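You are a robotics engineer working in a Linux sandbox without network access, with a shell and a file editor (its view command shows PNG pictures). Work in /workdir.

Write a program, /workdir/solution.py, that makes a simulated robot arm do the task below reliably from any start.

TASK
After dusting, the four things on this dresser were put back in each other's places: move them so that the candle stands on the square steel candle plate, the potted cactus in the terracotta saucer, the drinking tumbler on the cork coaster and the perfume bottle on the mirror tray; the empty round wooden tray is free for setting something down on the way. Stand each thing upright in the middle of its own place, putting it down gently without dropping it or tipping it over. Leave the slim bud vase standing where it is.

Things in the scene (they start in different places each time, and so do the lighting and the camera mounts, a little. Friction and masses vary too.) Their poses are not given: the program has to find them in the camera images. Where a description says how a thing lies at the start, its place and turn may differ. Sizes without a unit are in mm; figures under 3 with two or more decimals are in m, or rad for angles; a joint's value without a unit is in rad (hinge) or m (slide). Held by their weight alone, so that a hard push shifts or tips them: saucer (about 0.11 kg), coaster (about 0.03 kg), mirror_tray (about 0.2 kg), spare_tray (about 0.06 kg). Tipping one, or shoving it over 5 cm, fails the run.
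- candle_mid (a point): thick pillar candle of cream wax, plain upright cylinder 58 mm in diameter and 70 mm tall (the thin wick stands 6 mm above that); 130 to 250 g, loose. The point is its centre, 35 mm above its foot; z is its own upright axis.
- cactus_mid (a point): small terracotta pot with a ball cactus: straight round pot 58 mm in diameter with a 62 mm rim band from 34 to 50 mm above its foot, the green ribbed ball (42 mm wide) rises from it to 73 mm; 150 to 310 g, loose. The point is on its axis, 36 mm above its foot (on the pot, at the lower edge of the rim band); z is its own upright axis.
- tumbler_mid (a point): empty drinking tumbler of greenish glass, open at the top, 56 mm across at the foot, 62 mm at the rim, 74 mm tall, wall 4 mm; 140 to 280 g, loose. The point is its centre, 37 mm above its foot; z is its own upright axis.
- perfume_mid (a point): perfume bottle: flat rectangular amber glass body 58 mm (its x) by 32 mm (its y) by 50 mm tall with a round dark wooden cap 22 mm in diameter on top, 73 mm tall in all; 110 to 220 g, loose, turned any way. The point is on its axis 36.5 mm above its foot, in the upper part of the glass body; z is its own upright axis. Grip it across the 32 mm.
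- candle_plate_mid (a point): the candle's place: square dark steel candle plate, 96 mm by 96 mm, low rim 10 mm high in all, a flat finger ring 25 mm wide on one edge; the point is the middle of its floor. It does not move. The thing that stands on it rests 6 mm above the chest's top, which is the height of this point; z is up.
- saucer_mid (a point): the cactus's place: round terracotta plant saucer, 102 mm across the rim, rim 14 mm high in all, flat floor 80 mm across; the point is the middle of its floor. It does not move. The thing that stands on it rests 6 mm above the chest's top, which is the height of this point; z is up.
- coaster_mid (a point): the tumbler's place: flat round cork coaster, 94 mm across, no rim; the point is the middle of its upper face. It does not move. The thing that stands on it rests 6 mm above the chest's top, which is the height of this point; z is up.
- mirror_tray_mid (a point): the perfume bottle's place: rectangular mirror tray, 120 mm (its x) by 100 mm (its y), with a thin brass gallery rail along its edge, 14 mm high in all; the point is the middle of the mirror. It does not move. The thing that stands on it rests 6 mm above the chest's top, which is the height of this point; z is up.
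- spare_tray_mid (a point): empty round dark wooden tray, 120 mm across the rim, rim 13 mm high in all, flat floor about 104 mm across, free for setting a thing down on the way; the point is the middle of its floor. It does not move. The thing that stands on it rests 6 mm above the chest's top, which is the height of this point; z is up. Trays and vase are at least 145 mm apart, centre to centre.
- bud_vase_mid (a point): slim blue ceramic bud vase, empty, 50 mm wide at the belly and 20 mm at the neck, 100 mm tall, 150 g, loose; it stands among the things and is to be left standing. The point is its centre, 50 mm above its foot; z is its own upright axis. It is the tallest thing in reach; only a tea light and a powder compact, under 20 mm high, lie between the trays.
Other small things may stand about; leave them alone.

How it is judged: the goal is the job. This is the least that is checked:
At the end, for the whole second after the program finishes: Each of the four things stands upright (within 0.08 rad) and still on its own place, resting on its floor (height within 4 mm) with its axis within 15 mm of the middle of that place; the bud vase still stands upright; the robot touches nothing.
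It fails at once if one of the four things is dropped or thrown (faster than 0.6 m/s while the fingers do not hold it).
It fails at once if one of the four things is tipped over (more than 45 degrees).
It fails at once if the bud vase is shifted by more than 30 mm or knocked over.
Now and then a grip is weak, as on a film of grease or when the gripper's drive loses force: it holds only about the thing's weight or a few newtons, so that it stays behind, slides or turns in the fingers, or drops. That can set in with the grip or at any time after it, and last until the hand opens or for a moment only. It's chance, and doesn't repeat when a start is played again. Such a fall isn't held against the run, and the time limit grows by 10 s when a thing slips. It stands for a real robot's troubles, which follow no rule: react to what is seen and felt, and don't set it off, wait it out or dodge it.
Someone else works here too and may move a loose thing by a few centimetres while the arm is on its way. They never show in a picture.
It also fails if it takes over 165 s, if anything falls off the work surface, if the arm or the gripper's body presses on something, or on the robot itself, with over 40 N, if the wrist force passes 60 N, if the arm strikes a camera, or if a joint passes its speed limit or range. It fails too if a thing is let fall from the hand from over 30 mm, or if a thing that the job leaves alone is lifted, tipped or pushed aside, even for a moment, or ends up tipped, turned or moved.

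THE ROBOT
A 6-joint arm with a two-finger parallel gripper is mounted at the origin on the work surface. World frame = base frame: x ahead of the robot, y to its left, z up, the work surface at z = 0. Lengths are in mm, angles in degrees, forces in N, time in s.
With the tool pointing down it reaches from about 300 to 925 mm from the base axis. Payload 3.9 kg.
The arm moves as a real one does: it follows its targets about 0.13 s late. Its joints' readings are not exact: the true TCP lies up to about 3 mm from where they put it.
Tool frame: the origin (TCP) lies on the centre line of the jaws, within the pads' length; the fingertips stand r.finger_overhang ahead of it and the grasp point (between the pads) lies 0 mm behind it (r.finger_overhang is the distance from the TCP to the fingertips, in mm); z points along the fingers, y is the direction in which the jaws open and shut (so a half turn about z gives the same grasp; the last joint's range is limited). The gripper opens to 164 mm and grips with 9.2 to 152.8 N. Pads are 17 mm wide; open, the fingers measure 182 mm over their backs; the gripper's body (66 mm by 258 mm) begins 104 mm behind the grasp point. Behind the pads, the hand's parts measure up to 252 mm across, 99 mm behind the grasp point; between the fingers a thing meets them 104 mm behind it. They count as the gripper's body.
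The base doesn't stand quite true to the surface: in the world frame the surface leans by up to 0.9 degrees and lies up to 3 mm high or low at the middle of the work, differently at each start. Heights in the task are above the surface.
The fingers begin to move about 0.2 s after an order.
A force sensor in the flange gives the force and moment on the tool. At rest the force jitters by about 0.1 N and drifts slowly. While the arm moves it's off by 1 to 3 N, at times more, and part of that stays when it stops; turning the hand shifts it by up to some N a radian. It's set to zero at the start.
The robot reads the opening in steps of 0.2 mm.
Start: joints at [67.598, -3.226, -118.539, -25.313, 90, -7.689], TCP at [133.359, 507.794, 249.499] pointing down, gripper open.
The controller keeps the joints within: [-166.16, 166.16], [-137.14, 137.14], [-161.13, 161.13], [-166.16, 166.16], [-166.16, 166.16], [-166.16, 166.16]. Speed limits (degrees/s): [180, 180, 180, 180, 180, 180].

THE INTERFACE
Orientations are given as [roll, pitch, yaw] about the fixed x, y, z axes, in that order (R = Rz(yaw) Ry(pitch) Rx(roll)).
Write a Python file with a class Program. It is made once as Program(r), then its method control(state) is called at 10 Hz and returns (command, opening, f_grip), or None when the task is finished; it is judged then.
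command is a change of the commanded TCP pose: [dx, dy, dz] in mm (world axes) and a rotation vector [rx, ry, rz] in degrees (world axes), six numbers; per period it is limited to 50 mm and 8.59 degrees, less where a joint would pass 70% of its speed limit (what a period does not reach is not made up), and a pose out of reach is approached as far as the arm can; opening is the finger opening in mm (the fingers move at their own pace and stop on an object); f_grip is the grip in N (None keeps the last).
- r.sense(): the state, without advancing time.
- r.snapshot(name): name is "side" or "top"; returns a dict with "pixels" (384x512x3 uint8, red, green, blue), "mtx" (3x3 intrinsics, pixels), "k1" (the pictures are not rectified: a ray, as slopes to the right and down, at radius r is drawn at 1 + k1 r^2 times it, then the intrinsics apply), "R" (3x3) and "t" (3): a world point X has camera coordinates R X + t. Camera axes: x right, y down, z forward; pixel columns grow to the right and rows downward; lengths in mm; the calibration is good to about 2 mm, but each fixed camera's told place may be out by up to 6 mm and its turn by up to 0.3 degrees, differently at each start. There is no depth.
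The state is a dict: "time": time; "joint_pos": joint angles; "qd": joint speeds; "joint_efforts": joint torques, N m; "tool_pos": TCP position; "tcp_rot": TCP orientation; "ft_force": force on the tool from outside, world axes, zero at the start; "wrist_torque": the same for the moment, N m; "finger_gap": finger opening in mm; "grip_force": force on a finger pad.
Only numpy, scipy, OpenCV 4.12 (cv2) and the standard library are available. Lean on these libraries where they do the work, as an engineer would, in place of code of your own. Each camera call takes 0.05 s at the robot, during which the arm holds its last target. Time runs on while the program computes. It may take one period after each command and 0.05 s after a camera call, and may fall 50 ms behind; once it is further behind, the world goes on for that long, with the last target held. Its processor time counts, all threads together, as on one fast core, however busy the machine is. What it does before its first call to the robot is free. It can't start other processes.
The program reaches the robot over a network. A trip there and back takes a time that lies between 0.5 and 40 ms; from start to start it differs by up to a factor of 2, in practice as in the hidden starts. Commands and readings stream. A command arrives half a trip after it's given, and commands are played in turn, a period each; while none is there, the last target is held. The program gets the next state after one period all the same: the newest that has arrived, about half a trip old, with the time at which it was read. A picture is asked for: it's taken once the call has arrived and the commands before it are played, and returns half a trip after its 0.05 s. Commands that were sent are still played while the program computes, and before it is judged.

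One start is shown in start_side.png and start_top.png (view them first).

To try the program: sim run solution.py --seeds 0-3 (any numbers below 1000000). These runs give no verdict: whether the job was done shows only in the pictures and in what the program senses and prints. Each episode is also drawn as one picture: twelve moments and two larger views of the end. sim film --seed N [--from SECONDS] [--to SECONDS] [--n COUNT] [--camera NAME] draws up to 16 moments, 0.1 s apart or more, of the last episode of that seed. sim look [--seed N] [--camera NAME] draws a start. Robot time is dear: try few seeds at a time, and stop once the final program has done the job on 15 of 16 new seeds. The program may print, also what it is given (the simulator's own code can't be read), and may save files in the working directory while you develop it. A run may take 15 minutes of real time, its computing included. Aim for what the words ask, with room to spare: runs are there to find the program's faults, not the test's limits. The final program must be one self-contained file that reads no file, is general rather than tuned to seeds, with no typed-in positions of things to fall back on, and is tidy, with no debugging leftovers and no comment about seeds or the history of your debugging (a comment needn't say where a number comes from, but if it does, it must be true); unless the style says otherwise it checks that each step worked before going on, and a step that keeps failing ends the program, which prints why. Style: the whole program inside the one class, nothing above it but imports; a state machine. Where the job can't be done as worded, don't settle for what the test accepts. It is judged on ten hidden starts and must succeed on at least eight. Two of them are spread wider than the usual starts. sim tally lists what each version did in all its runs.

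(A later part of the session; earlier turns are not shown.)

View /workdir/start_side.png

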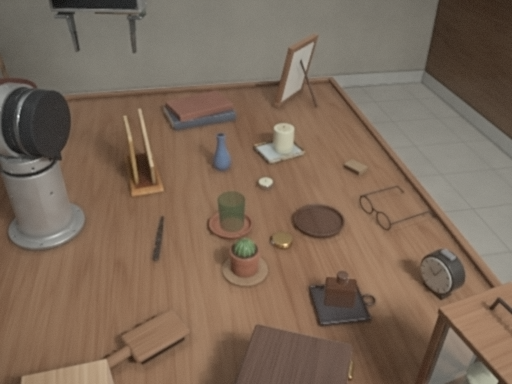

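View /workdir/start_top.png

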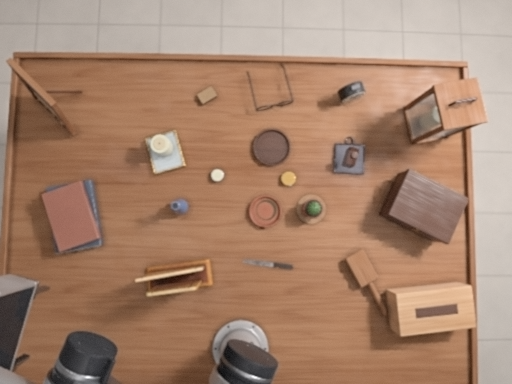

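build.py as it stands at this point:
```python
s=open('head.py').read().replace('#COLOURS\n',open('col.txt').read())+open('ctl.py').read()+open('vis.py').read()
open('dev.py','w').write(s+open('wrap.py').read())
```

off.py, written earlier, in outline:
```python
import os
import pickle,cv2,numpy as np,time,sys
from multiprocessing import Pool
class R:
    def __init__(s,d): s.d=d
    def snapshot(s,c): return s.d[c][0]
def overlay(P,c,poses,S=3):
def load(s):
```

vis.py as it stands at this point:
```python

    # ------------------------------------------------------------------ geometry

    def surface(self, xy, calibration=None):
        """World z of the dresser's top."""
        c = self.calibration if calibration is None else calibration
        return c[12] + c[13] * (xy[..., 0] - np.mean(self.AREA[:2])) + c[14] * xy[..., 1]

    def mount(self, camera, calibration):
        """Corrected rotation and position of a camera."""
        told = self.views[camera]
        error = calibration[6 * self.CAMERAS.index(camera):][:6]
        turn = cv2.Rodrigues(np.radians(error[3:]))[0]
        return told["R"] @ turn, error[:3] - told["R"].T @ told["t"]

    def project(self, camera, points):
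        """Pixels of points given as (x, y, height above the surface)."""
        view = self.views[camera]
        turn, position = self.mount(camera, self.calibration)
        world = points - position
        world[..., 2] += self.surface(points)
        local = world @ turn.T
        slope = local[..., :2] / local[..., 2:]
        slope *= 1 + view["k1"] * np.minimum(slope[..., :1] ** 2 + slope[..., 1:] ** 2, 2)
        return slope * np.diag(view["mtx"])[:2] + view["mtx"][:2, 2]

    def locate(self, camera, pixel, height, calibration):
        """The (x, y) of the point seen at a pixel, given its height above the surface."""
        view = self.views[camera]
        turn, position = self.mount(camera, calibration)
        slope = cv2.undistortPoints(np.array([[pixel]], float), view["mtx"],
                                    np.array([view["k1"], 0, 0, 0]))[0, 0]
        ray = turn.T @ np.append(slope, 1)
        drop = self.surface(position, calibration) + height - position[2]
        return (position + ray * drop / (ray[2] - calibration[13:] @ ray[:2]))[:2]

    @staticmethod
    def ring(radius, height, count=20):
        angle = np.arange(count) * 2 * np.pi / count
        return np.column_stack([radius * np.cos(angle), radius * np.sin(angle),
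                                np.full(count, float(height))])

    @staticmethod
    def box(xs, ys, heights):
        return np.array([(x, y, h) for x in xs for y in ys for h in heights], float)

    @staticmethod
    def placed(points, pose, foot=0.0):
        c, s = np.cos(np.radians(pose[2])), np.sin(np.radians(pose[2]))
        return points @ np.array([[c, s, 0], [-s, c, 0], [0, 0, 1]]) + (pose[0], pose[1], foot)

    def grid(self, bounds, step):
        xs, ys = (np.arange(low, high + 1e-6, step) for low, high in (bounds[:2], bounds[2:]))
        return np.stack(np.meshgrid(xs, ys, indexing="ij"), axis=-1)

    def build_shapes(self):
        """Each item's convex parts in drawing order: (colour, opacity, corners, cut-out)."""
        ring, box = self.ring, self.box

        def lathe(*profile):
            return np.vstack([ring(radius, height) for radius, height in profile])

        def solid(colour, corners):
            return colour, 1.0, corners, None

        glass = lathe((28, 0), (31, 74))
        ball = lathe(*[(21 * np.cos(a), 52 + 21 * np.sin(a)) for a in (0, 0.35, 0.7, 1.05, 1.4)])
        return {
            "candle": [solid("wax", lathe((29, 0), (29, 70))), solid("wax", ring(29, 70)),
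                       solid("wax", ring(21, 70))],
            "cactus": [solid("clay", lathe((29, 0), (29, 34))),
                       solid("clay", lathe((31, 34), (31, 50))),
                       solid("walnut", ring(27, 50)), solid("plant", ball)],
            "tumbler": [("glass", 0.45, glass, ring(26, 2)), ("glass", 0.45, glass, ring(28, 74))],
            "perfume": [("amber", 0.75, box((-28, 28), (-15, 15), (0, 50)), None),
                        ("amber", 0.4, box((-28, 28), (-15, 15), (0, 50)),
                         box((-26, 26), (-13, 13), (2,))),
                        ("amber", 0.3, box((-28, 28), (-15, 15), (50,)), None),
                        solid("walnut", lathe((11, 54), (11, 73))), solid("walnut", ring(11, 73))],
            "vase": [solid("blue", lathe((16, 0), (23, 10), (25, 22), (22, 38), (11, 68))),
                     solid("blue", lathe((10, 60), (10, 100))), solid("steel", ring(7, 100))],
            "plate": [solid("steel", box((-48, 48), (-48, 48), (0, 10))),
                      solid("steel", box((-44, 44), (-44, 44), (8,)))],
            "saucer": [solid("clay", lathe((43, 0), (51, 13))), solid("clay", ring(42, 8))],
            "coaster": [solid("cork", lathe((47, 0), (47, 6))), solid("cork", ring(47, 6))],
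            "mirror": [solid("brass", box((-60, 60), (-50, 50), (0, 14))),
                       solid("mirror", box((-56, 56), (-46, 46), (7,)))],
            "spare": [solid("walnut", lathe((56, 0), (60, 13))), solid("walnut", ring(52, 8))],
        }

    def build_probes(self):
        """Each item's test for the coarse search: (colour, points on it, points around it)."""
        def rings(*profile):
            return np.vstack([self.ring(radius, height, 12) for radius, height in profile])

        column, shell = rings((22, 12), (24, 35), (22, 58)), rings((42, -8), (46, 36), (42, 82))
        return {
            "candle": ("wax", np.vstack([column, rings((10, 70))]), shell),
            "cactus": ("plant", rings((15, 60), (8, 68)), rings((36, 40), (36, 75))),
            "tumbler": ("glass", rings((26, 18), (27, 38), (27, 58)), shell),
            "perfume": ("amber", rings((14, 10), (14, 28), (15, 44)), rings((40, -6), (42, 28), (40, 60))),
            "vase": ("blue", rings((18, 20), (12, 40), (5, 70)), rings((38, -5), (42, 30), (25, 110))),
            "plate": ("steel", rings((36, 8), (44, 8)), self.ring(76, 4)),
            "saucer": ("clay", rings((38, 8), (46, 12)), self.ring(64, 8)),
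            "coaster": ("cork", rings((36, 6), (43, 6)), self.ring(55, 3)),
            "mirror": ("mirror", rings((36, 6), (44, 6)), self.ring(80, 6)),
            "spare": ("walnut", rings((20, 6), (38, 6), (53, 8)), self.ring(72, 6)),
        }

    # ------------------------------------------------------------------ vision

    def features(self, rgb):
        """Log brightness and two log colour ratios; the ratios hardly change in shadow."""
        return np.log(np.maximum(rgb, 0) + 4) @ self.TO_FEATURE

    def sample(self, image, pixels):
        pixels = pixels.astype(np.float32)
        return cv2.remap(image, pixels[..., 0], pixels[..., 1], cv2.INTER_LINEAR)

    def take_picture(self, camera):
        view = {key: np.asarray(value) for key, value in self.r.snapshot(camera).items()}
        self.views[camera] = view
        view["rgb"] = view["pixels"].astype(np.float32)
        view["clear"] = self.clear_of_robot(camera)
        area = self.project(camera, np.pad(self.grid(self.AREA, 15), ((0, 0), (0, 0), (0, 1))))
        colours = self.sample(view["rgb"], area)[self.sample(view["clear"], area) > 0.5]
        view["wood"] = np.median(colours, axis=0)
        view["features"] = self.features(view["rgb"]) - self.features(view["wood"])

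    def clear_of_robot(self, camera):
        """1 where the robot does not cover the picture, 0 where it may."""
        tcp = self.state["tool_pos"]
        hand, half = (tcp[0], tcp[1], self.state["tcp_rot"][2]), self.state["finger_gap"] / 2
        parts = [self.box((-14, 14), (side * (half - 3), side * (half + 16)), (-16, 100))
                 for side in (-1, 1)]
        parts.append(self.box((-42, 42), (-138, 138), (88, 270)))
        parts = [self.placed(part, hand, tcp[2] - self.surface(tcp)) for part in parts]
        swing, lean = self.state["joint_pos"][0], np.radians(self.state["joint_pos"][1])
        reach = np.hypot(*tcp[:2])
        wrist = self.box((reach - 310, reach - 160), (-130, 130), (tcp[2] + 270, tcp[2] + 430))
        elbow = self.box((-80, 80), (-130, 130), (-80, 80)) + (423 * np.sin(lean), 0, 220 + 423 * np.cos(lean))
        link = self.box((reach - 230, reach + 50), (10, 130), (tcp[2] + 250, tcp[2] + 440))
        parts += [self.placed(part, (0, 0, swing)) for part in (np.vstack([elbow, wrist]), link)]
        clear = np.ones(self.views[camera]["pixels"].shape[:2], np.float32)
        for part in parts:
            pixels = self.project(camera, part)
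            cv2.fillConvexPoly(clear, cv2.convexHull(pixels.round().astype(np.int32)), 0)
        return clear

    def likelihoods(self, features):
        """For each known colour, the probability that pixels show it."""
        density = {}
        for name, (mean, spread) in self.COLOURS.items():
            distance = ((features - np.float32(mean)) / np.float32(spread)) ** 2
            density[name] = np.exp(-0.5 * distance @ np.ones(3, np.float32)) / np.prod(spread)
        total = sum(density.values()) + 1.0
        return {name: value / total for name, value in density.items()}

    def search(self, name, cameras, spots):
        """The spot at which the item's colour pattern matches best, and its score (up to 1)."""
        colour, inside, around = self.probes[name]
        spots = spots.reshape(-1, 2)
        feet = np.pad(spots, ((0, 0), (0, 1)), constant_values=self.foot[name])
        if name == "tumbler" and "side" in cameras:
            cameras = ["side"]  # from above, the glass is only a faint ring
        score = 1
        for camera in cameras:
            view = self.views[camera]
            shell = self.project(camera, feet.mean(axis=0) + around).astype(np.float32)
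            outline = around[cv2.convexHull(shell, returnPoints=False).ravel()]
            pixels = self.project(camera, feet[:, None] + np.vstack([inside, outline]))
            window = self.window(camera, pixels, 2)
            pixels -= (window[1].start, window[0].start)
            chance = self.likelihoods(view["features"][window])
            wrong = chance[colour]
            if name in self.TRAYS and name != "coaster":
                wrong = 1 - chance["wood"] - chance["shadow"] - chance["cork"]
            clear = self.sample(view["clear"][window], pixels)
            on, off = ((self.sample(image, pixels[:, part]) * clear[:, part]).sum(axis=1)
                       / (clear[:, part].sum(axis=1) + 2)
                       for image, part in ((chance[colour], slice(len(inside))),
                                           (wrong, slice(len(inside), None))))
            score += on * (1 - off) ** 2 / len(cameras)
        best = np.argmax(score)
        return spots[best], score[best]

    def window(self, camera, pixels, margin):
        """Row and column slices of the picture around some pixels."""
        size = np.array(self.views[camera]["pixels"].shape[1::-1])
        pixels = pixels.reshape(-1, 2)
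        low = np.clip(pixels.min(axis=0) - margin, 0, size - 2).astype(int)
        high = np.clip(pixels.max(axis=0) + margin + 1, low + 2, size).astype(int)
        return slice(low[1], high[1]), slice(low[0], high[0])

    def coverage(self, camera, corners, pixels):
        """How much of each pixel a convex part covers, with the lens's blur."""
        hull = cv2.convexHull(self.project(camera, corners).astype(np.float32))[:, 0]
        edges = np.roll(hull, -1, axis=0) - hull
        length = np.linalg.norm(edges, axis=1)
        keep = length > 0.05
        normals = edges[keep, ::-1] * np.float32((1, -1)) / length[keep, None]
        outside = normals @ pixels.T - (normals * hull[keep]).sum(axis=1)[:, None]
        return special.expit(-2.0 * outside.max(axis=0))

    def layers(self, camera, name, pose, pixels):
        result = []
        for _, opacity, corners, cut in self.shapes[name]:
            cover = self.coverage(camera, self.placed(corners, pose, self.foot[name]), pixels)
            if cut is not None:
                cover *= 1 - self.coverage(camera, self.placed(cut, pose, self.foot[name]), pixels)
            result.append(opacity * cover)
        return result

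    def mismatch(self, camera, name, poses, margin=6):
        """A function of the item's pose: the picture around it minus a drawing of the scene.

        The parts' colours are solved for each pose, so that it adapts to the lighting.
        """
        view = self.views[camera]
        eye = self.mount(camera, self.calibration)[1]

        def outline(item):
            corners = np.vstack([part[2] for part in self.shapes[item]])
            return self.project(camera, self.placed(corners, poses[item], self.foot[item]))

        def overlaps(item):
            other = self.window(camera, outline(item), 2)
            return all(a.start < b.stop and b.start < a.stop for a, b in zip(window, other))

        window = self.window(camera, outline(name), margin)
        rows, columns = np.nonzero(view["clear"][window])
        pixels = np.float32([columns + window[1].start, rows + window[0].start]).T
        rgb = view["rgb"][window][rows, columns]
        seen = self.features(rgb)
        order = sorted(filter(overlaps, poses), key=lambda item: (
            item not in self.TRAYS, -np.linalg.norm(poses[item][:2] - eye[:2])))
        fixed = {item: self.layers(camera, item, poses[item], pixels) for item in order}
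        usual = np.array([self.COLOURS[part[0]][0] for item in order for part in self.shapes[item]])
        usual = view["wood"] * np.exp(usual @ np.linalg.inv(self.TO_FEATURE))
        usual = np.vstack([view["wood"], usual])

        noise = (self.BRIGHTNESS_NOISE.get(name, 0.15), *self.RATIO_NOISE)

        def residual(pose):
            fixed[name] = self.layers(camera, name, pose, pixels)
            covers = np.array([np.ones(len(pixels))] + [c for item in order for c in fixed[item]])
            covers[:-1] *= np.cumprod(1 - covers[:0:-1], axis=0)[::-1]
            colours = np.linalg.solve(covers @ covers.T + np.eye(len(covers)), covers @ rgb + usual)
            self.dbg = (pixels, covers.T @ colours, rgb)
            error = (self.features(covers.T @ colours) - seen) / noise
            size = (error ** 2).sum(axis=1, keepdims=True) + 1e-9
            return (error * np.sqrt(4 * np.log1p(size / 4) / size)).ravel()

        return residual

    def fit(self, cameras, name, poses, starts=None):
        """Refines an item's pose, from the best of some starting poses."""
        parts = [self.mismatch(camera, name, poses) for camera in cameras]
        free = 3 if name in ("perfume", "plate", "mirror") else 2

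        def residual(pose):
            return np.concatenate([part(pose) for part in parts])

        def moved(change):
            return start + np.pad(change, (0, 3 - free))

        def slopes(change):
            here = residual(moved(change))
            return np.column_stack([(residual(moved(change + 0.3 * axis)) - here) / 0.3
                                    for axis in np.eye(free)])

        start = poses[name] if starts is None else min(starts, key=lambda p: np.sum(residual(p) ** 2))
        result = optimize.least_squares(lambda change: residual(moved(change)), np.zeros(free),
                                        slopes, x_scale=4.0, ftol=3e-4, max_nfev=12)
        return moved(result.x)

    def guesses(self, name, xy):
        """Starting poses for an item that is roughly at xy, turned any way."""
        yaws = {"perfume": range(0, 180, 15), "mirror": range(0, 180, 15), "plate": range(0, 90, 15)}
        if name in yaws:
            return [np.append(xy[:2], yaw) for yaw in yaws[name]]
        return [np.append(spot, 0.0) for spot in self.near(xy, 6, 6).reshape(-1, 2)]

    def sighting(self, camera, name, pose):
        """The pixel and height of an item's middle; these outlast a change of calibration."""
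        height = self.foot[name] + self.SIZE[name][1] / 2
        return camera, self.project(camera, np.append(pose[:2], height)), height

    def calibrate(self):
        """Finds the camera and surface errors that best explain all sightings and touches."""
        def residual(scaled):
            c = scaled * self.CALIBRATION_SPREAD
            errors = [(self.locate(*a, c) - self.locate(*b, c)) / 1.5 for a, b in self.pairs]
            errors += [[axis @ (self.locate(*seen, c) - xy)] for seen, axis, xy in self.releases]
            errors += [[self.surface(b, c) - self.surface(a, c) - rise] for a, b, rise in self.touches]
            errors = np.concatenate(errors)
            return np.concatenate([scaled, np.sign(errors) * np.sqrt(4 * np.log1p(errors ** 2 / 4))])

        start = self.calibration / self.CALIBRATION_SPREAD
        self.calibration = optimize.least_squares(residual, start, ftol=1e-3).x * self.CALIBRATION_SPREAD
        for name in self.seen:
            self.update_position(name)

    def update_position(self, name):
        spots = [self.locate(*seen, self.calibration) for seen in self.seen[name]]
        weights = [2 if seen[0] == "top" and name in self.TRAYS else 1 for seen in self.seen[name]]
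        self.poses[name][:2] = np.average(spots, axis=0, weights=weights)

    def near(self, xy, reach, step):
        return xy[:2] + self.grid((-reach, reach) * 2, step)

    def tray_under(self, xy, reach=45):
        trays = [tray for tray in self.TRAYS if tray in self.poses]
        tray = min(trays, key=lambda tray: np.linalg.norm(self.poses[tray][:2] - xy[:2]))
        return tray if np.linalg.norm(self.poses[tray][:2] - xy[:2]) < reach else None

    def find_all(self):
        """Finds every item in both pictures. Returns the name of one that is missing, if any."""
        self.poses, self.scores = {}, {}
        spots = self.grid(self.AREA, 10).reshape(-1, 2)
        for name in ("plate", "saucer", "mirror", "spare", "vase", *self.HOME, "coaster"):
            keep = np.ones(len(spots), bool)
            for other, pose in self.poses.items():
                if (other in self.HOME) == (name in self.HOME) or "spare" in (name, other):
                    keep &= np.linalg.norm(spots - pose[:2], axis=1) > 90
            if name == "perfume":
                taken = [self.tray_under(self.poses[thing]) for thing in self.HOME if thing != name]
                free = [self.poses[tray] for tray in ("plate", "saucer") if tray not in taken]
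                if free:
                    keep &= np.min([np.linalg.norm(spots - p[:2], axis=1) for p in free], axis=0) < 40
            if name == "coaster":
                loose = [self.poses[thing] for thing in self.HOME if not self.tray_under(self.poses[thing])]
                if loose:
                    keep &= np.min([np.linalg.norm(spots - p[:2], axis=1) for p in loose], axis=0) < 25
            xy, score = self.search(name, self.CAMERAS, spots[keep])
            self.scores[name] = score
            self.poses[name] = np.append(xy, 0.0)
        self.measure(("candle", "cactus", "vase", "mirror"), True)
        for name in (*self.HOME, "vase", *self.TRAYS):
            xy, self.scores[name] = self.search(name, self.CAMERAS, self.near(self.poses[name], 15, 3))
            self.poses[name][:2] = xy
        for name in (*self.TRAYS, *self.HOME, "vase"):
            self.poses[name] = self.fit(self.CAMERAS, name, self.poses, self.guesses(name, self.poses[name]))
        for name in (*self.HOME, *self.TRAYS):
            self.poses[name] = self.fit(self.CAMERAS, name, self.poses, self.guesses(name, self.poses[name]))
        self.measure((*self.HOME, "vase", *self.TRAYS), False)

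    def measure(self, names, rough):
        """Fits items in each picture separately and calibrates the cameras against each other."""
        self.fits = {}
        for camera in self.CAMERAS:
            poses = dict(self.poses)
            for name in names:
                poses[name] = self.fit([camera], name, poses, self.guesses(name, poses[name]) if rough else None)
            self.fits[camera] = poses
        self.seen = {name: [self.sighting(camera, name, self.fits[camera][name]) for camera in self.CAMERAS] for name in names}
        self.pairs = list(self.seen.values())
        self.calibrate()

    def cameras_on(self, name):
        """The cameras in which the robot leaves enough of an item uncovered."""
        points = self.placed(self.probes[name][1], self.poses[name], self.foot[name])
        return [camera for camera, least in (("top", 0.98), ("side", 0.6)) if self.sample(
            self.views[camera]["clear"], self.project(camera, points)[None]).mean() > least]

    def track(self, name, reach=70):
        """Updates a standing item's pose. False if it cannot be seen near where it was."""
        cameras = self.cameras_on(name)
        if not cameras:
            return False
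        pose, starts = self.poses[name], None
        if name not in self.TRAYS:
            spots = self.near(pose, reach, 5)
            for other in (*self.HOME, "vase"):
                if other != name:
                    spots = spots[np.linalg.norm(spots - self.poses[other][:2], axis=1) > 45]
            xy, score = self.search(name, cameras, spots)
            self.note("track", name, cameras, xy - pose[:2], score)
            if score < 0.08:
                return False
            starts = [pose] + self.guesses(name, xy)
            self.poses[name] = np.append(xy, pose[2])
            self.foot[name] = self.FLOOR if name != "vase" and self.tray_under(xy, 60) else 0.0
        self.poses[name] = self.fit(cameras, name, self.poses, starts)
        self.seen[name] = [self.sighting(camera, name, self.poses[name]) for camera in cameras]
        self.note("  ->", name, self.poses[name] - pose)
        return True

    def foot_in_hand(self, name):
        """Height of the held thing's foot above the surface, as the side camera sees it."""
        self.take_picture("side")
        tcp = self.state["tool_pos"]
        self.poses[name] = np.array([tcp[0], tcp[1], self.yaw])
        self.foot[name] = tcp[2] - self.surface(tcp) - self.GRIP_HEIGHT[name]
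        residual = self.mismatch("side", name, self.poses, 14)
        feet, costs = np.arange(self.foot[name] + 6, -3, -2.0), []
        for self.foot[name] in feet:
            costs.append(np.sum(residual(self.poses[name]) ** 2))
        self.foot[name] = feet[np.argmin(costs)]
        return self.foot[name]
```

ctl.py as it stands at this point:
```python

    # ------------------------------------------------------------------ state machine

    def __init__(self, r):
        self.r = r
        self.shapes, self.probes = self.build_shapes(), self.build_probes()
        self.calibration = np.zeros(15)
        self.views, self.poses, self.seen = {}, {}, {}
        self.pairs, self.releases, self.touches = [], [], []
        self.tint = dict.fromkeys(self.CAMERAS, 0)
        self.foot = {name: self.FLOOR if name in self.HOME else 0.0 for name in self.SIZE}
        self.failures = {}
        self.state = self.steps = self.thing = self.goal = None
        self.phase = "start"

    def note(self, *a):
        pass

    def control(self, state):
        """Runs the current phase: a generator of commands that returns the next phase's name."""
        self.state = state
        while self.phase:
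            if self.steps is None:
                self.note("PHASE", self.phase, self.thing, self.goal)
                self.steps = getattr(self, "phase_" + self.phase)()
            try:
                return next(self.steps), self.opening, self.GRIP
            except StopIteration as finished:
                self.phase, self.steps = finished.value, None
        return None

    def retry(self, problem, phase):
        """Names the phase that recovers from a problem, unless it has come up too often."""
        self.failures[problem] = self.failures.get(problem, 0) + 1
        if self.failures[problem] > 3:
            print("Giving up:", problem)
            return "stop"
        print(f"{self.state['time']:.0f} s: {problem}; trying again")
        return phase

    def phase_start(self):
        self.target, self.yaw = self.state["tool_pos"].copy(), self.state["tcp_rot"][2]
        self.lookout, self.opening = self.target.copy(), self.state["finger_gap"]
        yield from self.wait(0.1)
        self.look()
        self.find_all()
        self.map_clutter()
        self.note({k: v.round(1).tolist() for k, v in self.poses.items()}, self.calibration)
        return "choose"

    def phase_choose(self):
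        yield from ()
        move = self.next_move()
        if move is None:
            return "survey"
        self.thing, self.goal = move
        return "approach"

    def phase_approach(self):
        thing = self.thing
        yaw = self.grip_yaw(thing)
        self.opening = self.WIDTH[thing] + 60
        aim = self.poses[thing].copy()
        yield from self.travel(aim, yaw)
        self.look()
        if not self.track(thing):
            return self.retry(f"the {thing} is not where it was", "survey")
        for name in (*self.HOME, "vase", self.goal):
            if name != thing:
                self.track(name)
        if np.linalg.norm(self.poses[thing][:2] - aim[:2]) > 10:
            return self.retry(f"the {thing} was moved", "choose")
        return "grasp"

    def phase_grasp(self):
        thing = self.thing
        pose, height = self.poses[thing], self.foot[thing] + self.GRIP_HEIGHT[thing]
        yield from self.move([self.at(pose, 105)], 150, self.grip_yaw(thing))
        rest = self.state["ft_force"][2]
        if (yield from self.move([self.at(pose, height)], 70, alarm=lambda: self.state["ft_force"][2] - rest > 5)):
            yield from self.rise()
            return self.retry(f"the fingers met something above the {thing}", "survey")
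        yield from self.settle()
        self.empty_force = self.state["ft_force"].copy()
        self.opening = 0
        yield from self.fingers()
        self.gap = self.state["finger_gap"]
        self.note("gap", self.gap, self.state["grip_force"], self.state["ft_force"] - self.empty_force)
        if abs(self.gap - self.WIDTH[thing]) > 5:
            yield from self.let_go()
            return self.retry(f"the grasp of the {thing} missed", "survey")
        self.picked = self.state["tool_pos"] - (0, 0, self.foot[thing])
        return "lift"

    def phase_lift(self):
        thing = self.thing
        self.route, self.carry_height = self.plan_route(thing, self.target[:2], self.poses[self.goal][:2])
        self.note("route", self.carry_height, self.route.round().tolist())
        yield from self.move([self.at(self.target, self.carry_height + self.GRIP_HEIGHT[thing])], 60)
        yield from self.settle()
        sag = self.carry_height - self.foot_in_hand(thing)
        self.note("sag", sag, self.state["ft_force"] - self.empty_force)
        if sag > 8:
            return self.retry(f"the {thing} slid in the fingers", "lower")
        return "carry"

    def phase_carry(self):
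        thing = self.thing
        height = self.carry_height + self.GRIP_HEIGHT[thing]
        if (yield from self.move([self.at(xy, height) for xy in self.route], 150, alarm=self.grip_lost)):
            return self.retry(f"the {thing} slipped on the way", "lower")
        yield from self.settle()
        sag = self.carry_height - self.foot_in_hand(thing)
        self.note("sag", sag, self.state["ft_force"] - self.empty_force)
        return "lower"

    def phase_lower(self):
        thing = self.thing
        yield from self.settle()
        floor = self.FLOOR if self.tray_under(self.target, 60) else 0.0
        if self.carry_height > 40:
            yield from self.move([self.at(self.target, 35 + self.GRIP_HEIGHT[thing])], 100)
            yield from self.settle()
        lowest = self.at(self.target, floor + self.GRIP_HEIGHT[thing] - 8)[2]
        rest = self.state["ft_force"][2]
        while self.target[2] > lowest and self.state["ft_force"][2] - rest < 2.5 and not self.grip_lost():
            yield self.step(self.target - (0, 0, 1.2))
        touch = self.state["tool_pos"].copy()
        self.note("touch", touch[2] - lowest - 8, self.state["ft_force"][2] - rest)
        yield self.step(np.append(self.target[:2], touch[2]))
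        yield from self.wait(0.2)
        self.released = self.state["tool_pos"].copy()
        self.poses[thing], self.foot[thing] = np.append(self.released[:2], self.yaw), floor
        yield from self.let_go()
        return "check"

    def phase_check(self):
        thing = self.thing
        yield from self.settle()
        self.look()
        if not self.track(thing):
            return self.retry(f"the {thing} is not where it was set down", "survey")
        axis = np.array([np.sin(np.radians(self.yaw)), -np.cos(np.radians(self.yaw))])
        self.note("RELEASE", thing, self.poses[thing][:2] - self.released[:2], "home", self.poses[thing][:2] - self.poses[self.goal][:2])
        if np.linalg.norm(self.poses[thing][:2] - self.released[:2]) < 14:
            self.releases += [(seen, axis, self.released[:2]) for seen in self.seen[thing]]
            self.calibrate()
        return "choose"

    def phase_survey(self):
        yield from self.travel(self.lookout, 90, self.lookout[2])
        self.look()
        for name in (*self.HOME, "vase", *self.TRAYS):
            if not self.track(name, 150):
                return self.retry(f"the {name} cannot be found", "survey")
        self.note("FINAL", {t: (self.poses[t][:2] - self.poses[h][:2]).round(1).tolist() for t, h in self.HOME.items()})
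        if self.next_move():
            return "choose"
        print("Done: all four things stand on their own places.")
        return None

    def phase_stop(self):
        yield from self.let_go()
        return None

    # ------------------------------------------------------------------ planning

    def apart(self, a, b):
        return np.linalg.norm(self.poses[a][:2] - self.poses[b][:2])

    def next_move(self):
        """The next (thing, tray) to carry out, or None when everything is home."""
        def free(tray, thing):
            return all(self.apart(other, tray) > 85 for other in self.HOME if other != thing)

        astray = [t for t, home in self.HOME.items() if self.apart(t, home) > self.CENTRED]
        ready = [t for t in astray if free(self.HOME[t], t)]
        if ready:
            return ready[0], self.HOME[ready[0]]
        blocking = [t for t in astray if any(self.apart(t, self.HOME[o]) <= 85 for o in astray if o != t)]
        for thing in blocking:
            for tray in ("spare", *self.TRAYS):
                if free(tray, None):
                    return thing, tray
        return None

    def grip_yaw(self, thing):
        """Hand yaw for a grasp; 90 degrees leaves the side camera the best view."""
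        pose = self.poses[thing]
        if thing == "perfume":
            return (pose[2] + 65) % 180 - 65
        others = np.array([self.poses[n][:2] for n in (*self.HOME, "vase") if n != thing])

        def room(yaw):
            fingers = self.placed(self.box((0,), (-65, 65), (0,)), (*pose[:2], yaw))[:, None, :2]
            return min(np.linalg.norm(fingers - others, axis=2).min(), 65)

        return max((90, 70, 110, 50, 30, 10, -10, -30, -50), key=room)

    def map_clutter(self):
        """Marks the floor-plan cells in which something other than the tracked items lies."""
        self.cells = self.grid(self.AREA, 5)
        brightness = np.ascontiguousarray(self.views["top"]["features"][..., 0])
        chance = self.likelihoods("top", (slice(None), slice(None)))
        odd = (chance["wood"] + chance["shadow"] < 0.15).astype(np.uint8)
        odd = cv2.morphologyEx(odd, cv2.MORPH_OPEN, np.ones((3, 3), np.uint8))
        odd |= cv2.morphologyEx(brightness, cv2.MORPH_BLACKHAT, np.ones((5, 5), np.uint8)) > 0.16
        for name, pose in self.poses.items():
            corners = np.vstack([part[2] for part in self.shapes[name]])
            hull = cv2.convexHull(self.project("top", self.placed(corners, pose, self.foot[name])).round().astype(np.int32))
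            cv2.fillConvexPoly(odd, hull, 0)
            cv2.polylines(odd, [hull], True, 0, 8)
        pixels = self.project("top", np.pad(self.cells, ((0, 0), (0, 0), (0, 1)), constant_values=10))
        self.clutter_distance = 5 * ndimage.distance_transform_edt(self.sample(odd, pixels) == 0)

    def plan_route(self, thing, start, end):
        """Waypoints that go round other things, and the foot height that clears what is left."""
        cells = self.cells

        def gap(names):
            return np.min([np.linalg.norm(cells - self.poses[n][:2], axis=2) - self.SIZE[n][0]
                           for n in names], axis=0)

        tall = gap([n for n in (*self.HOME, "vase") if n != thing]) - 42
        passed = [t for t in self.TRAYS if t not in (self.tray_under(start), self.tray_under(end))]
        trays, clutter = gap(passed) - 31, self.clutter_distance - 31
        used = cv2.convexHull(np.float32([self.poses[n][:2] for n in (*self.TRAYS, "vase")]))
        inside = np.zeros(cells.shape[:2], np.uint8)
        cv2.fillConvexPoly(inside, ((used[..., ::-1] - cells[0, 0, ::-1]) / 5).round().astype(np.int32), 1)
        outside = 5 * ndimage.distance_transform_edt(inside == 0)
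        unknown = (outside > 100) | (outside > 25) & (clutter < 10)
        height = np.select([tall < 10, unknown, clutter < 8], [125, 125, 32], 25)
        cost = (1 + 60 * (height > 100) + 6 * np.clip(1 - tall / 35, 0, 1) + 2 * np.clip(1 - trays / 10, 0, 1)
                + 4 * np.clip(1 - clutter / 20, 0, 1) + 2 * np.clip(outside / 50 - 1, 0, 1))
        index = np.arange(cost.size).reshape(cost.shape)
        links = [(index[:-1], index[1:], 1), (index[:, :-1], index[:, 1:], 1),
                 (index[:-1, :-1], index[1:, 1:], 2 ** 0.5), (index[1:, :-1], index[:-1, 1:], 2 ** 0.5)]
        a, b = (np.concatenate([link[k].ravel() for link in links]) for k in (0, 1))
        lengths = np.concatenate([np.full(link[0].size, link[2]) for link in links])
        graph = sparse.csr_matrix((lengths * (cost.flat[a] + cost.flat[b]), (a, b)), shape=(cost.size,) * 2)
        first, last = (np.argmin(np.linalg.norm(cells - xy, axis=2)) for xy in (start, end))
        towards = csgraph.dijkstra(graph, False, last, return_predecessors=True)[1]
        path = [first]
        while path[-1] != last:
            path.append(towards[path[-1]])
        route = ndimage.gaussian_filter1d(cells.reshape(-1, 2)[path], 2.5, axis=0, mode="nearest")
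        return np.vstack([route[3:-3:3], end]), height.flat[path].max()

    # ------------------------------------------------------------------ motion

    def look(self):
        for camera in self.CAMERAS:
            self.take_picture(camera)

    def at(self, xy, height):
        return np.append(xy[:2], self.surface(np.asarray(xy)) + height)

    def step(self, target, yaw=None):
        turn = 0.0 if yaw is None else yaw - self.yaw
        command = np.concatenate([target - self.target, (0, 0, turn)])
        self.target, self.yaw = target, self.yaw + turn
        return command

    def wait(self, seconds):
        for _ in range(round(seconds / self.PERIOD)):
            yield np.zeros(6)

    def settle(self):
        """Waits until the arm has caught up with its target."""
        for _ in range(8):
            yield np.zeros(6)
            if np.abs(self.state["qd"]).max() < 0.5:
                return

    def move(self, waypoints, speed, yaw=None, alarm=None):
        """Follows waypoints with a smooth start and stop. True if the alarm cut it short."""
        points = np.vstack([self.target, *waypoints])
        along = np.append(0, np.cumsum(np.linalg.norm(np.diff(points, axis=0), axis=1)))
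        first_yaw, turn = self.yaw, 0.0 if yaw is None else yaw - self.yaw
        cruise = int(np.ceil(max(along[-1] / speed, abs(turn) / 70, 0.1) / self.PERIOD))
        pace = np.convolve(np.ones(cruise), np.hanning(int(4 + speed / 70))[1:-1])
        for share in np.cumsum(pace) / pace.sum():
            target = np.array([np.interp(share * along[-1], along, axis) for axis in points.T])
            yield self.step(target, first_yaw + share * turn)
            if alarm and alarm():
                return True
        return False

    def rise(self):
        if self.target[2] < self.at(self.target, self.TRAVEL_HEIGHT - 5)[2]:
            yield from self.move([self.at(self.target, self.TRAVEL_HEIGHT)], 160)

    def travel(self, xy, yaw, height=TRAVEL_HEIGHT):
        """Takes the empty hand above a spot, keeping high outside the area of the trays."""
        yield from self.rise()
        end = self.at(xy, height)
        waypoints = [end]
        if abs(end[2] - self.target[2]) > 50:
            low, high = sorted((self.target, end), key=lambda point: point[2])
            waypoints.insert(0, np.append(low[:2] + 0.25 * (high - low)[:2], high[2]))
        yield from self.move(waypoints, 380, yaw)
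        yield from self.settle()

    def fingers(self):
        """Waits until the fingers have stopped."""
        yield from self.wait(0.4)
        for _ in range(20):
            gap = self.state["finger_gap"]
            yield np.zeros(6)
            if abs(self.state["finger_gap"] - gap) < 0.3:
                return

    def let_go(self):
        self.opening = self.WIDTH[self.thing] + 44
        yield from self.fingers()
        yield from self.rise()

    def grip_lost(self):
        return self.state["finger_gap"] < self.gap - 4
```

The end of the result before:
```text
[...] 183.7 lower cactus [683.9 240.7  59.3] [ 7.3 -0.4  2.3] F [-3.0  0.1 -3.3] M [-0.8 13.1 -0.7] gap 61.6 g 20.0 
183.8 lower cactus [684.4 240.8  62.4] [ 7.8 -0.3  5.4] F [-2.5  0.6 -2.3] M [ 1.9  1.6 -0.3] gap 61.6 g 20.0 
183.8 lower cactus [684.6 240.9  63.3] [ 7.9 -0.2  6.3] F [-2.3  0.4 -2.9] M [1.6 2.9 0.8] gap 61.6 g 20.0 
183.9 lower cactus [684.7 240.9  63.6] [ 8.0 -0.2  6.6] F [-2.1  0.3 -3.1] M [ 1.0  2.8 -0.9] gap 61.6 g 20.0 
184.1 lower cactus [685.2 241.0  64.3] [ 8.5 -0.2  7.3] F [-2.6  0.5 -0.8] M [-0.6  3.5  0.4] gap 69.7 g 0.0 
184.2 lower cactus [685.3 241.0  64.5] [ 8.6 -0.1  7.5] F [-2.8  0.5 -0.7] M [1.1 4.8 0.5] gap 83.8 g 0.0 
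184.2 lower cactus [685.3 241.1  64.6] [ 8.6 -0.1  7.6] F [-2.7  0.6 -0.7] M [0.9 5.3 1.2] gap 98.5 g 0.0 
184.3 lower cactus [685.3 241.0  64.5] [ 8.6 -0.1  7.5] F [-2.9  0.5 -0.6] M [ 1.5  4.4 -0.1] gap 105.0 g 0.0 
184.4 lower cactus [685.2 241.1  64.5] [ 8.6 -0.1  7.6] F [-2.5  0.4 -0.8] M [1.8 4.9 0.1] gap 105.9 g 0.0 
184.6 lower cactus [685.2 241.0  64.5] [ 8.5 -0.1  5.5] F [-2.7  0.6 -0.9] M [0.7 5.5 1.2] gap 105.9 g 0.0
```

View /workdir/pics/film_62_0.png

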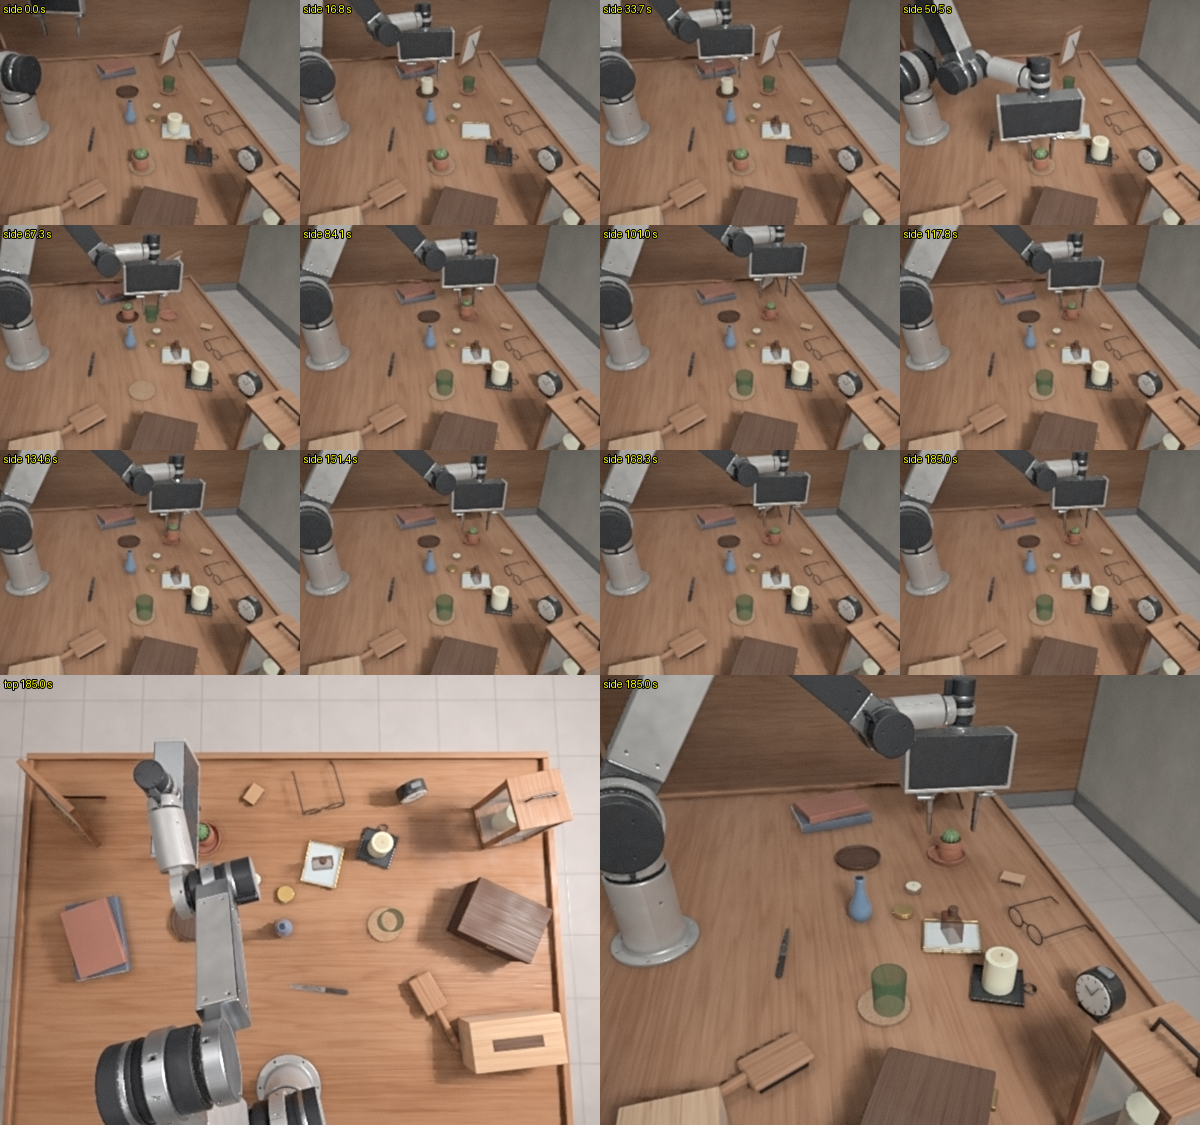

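```bash
cd /workdir; python3 - <<'E'
s=open('vis.py').read()
a=s.index('    def track(self'); b=s.index('    def foot_in_hand')
s=s[:a]+'''    def evidence(self, cameras, name, pose):
        """The share of the mismatch around a pose that drawing the item there removes."""
        poses = {**self.poses, name: pose}
        parts = [self.mismatch(camera, name, poses, 3) for camera in cameras]
        drawn, absent = (sum(np.sum(part(p) ** 2) for part in parts) for p in (pose, pose + (300, 0, 0)))
        return 1 - drawn / absent

    def track(self, name, reach=70, trust_old=True):
        """Updates a standing item's pose. False if it cannot be seen near where it was."""
        cameras = self.cameras_on(name)
        if not cameras:
            return False
        old = self.poses[name]
        options = [self.fit(cameras, name, self.poses)]
        if name not in self.TRAYS:
            spots = self.near(old, reach, 5)
            for other in (*self.HOME, "vase"):
                if other != name:
                    spots = spots[np.linalg.norm(spots - self.poses[other][:2], axis=1) > 45]
            xy, score = self.search(name, cameras, spots)
            if np.linalg.norm(xy - options[0][:2]) > 8 or name == "perfume":
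                poses = {**self.poses, name: np.append(xy, 0.0)}
                options.append(self.fit(cameras, name, poses, self.guesses(name, xy)))
        evidence = [self.evidence(cameras, name, pose) for pose in options]
        pose = options[np.argmax(evidence)]
        self.note("track", name, cameras, [(p - old).round(1).tolist() for p in options], np.array(evidence) * 100, 0.0 if name in self.TRAYS else float(score))
        if max(evidence) < 0.2:
            return False
        if len(cameras) == 2 or not trust_old or np.linalg.norm((pose - old)[:2]) > 7:
            self.poses[name] = pose
            self.seen[name] = [self.sighting(camera, name, pose) for camera in cameras]
        return True

'''+s[b:]
s=s.replace('''            wrong = chance[colour]
''','''            chance["amber"] += chance["pale amber"]
            wrong = chance[colour]
''')
open('vis.py','w').write(s)
s=open('ctl.py').read()
s=s.replace('''        if not self.track(thing):
            return self.retry(f"the {thing} is not where it was set''','''        if not self.track(thing, trust_old=False):
            return self.retry(f"the {thing} is not where it was set''')
s=s.replace('''        self.thing, self.goal = move
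''','''        self.thing, self.goal = move
        if self.apart(*move) < 20:
            return self.retry(f"the {self.thing} is off the middle of its place", "approach")
''')
s=s.replace('''            if np.abs(self.state["qd"]).max() < 0.5:
                return
''','''            if np.abs(self.state["qd"]).max() < 0.5:
                break
        if np.linalg.norm(self.state["tool_pos"] - self.target) > 2.0:
            self.note("RESYNC", self.state["tool_pos"] - self.target)
            self.target = self.state["tool_pos"].copy()  # a limit cut some commands short
''')
s=s.replace("+ 2 * np.clip(outside / 50 - 1, 0, 1))","+ 2 * np.clip(outside / 50 - 1, 0, 1)\n                + 1000 * (np.linalg.norm(cells, axis=2) < 365))")
open('ctl.py','w').write(s)
E
cat > wrap.py <<'E'

import pickle
np.set_printoptions(precision=1,suppress=True,linewidth=250)
Base=Program
class Program(Base):
    def __init__(s,r):
        super().__init__(r); s.f=None; s.buf=[]
    def put(s,k,v):
        s.buf.append((k,v))
        if s.f:
            for x in s.buf: pickle.dump(x,s.f)
            s.f.flush(); s.buf=[]
    def note(s,*a):
        s.put(2,'%.1f '%s.state['time']+' '.join('%.2f'%x if isinstance(x,float) else str(x) for x in a))
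    def retry(s,p,ph):
        s.note('RETRY',p); return super().retry(p,ph)
    def take_picture(s,c):
        super().take_picture(c); v=s.views[c]
        if not s.f: key='%.3f'%v['t'][0]; print('KEY',key); s.f=open(f'runs/k{key}.bin','wb')
        s.put(1,dict(c=c,st=s.state,view={k:v[k] for k in ('pixels','mtx','k1','R','t')},poses={k:p.copy() for k,p in s.poses.items()},foot=dict(s.foot),cal=s.calibration.copy(),tint=dict(s.tint),phase=s.phase,thing=s.thing,goal=s.goal))
    def control(s,st):
        c=super().control(st)
        s.put(0,(st,s.phase,s.thing,s.target.copy()))
        return c
E
cat > go.sh <<'E'
python3 build.py; sim run dev.py --seeds $1 > run.log; python3 - <<'P'
import re,os,pickle
t=open('run.log').read(); print(t)
for s,k in re.findall(r'seed (\d+): .*?KEY (\S+)',t,re.S):
    o=[[],[],[]]; f=open(f'runs/k{k}.bin','rb')
    try:
        while 1: a,v=pickle.load(f); o[a].append(v)
    except Exception: pass
    pickle.dump(o,open(f'runs/s{s}.pkl','wb')); os.remove(f'runs/k{k}.bin')
    open(f'runs/s{s}.txt','w').write('\n'.join(o[2])+'\n')
P
E
cat > rp.py <<'E'
from off import *
def restore(pics,i):
    "Program with the pictures up to index i"
    q=pics[i]; d={}
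    for p in pics[:i+1]: d[p['c']]=[p['view']]
    P=Program(R(d)); P.state=q['st']; P.calibration=q['cal']; P.poses={k:v.copy() for k,v in q['poses'].items()}; P.foot=dict(q['foot']); P.tint=q['tint']
    for c in P.CAMERAS: P.take_picture(c)
    P.note=lambda *a:print(*a)
    return P
E
echo '        "pale amber": ((-0.2, -0.05, 0.05), (0.15, 0.05, 0.03)),' >> col.txt
python3 - <<'E'
from rp import *
np.set_printoptions(precision=2)
log,pics,txt=pickle.load(open('runs/s0.pkl','rb'))
ims=[]
for i,q in enumerate(pics):
    if q['c']=='side' and q['phase']=='approach' and 15<q['st']['time']<80:
        P=restore(pics,i)
        for c in P.cameras_on('perfume'):
            f=P.sample(P.views[c]['features'],P.project(c,P.placed(P.probes['perfume'][1],P.poses['perfume'],6))[None])[0]-P.tint[c]
            print(c,f.mean(0),f.std(0))
        for n in P.poses: P.track(n)
        ims.append(np.hstack([P.views[c]['pixels'][...,::-1]*(.6+.4*P.views[c]['clear'][...,None]) for c in P.CAMERAS]))
cv2.imwrite('z.png',np.vstack([np.hstack(ims[:2]),np.hstack(ims[2:4])]))
E
```

View /workdir/z.png

```text
side [-0.54  0.05  0.1 ] [0.12 0.06 0.02]
track candle ['top', 'side'] [[-0.2, -1.1, 0.0]] [70.43] 0.8871592879295349
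track cactus ['side'] [[0.2, -0.1, 0.0]] [75.37] 0.9171710014343262
track tumbler ['top'] [[0.2, -0.1, 0.0]] [56.64] 0.3832995593547821
track vase ['top', 'side'] [[0.0, -0.1, 0.0]] [73.9] 0.751396894454956
track mirror ['top', 'side'] [[0.4, 1.1, -0.4]] [85.11] 0.0
track spare ['top', 'side'] [[0.4, -0.2, 0.0]] [37.01] 0.0
track plate ['side'] [[-0.6, -1.1, -0.1]] [67.89] 0.0
track saucer ['top'] [[0.2, -0.9, 0.0]] [35.22] 0.0
track perfume ['side'] [[0.0, 0.1, 0.0], [1.0, 1.9, -0.6]] [61.8  60.24] 0.5718794465065002
track coaster ['side'] [[-0.5, -3.0, 0.0]] [31.89] 0.0
top [ 0.06 -0.16  0.01] [0.18 0.05 0.02]
side [-0.18 -0.07  0.03] [0.25 0.11 0.03]
track candle ['side'] [[0.2, 0.6, 0.0], [0.2, 1.0, 0.0]] [70.24 70.29] 0.9177935123443604
track cactus ['top', 'side'] [[0.1, -0.3, 0.0]] [71.77] 0.8356733322143555
track tumbler ['top', 'side'] [[-1.1, 0.5, 0.0], [-1.1, 0.6, 0.0]] [59.15 59.13] 0.661080002784729
track vase ['top', 'side'] [[-0.1, -0.4, 0.0]] [72.35] 0.7033461928367615
track mirror ['top', 'side'] [[-0.2, -0.1, 0.3]] [80.7] 0.0
track spare ['side'] [[-1.1, 0.6, 0.0]] [37.21] 0.0
track plate ['top', 'side'] [[-0.2, -0.6, -0.0]] [82.12] 0.0
track saucer ['top', 'side'] [[0.1, -0.0, 0.0]] [39.77] 0.0
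track perfume ['top', 'side'] [[-0.2, 0.1, 1.0], [-0.1, 0.3, 0.9]] [68.5  68.43] 0.3142833113670349
track coaster ['top', 'side'] [[-0.4, -0.5, 0.0]] [23.26] 0.0
top [ 0.11 -0.17  0.01] [0.18 0.05 0.02]
side [-0.2  -0.07  0.03] [0.26 0.11 0.04]
track candle ['top', 'side'] [[-0.1, 0.2, 0.0]] [69.28] 0.8850018978118896
track cactus ['side'] [[0.0, 0.0, 0.0]] [74.75] 0.9156959056854248
track tumbler ['top'] [[1.0, -0.6, 0.0]] [53.2] 0.11160462349653244
track vase ['top'] [[-0.7, 1.9, 0.0], [-0.7, 1.9, 0.0]] [74.84 74.84] 0.16521263122558594
track mirror ['top', 'side'] [[-0.2, 0.0, 0.2]] [77.92] 0.0
track spare ['top'] [[-1.2, -1.0, 0.0]] [71.73] 0.0
track plate ['side'] [[-0.3, -0.5, -0.0]] [55.72] 0.0
track saucer ['top'] [[0.0, 0.0, 0.0]] [42.54] 0.0
track perfume ['top', 'side'] [[0.2, 0.8, 0.4], [0.4, 1.8, 0.6]] [68.73 68.52] 0.31453028321266174
track coaster ['side'] [[-0.5, -3.0, 0.0]] [31.14] 0.0
top [-0.   -0.15  0.01] [0.2  0.06 0.03]
side [-0.22 -0.04  0.04] [0.23 0.11 0.03]
track candle ['top', 'side'] [[-0.0, 0.0, 0.0]] [68.52] 0.8707345724105835
track cactus ['side'] [[-0.1, 0.1, 0.0], [-0.2, -0.0, 0.0]] [67.35 67.38] 0.9106404781341553
track tumbler ['side'] [[-0.2, 5.2, 0.0]] [63.33] 0.6682841777801514
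track vase ['side'] [[0.7, -0.4, 0.0]] [73.76] 0.8793066143989563
track mirror ['top', 'side'] [[-0.2, -0.0, 0.3]] [76.55] 0.0
track spare ['side'] [[2.5, 3.4, 0.0]] [51.15] 0.0
track plate ['top', 'side'] [[-0.0, 0.0, -0.0]] [56.65] 0.0
track saucer ['side'] [[0.2, -0.7, 0.0]] [35.34] 0.0
track perfume ['top', 'side'] [[-0.9, -3.6, 0.2], [-1.0, -4.1, 0.1]] [63.02 63.25] 0.31873416900634766
track coaster ['top', 'side'] [[-0.9, -0.9, 0.0]] [86.9] 0.0
top [ 0.06 -0.16  0.01] [0.18 0.05 0.03]
side [-0.17 -0.07  0.02] [0.27 0.11 0.03]
track candle ['top', 'side'] [[-0.0, 0.0, 0.0]] [68.66] 0.8828871846199036
track cactus ['side'] [[0.1, -0.1, 0.0], [0.1, -0.6, 0.0]] [67.49 67.39] 0.9115750789642334
track tumbler ['top', 'side'] [[0.2, -0.5, 0.0]] [63.45] 0.4966055452823639
track vase ['top', 'side'] [[0.2, -1.5, 0.0]] [72.27] 0.699952244758606
track mirror ['top', 'side'] [[-0.2, -0.0, 0.3]] [78.04] 0.0
track spare ['side'] [[2.5, 3.9, 0.0]] [51.19] 0.0
track plate ['top', 'side'] [[-0.1, 0.1, 0.0]] [56.25] 0.0
track saucer ['top', 'side'] [[0.4, 0.4, 0.0]] [80.19] 0.0
track perfume ['top', 'side'] [[0.3, 1.4, 0.5], [0.4, 1.7, 0.4]] [68.73 68.64] 0.3073982894420624
track coaster ['top', 'side'] [[0.2, -0.9, 0.0]] [40.1] 0.0
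[ WARN:0@3.969] global loadsave.cpp:1063 imwrite_ Unsupported depth image for selected encoder is fallbacked to CV_8U.
```

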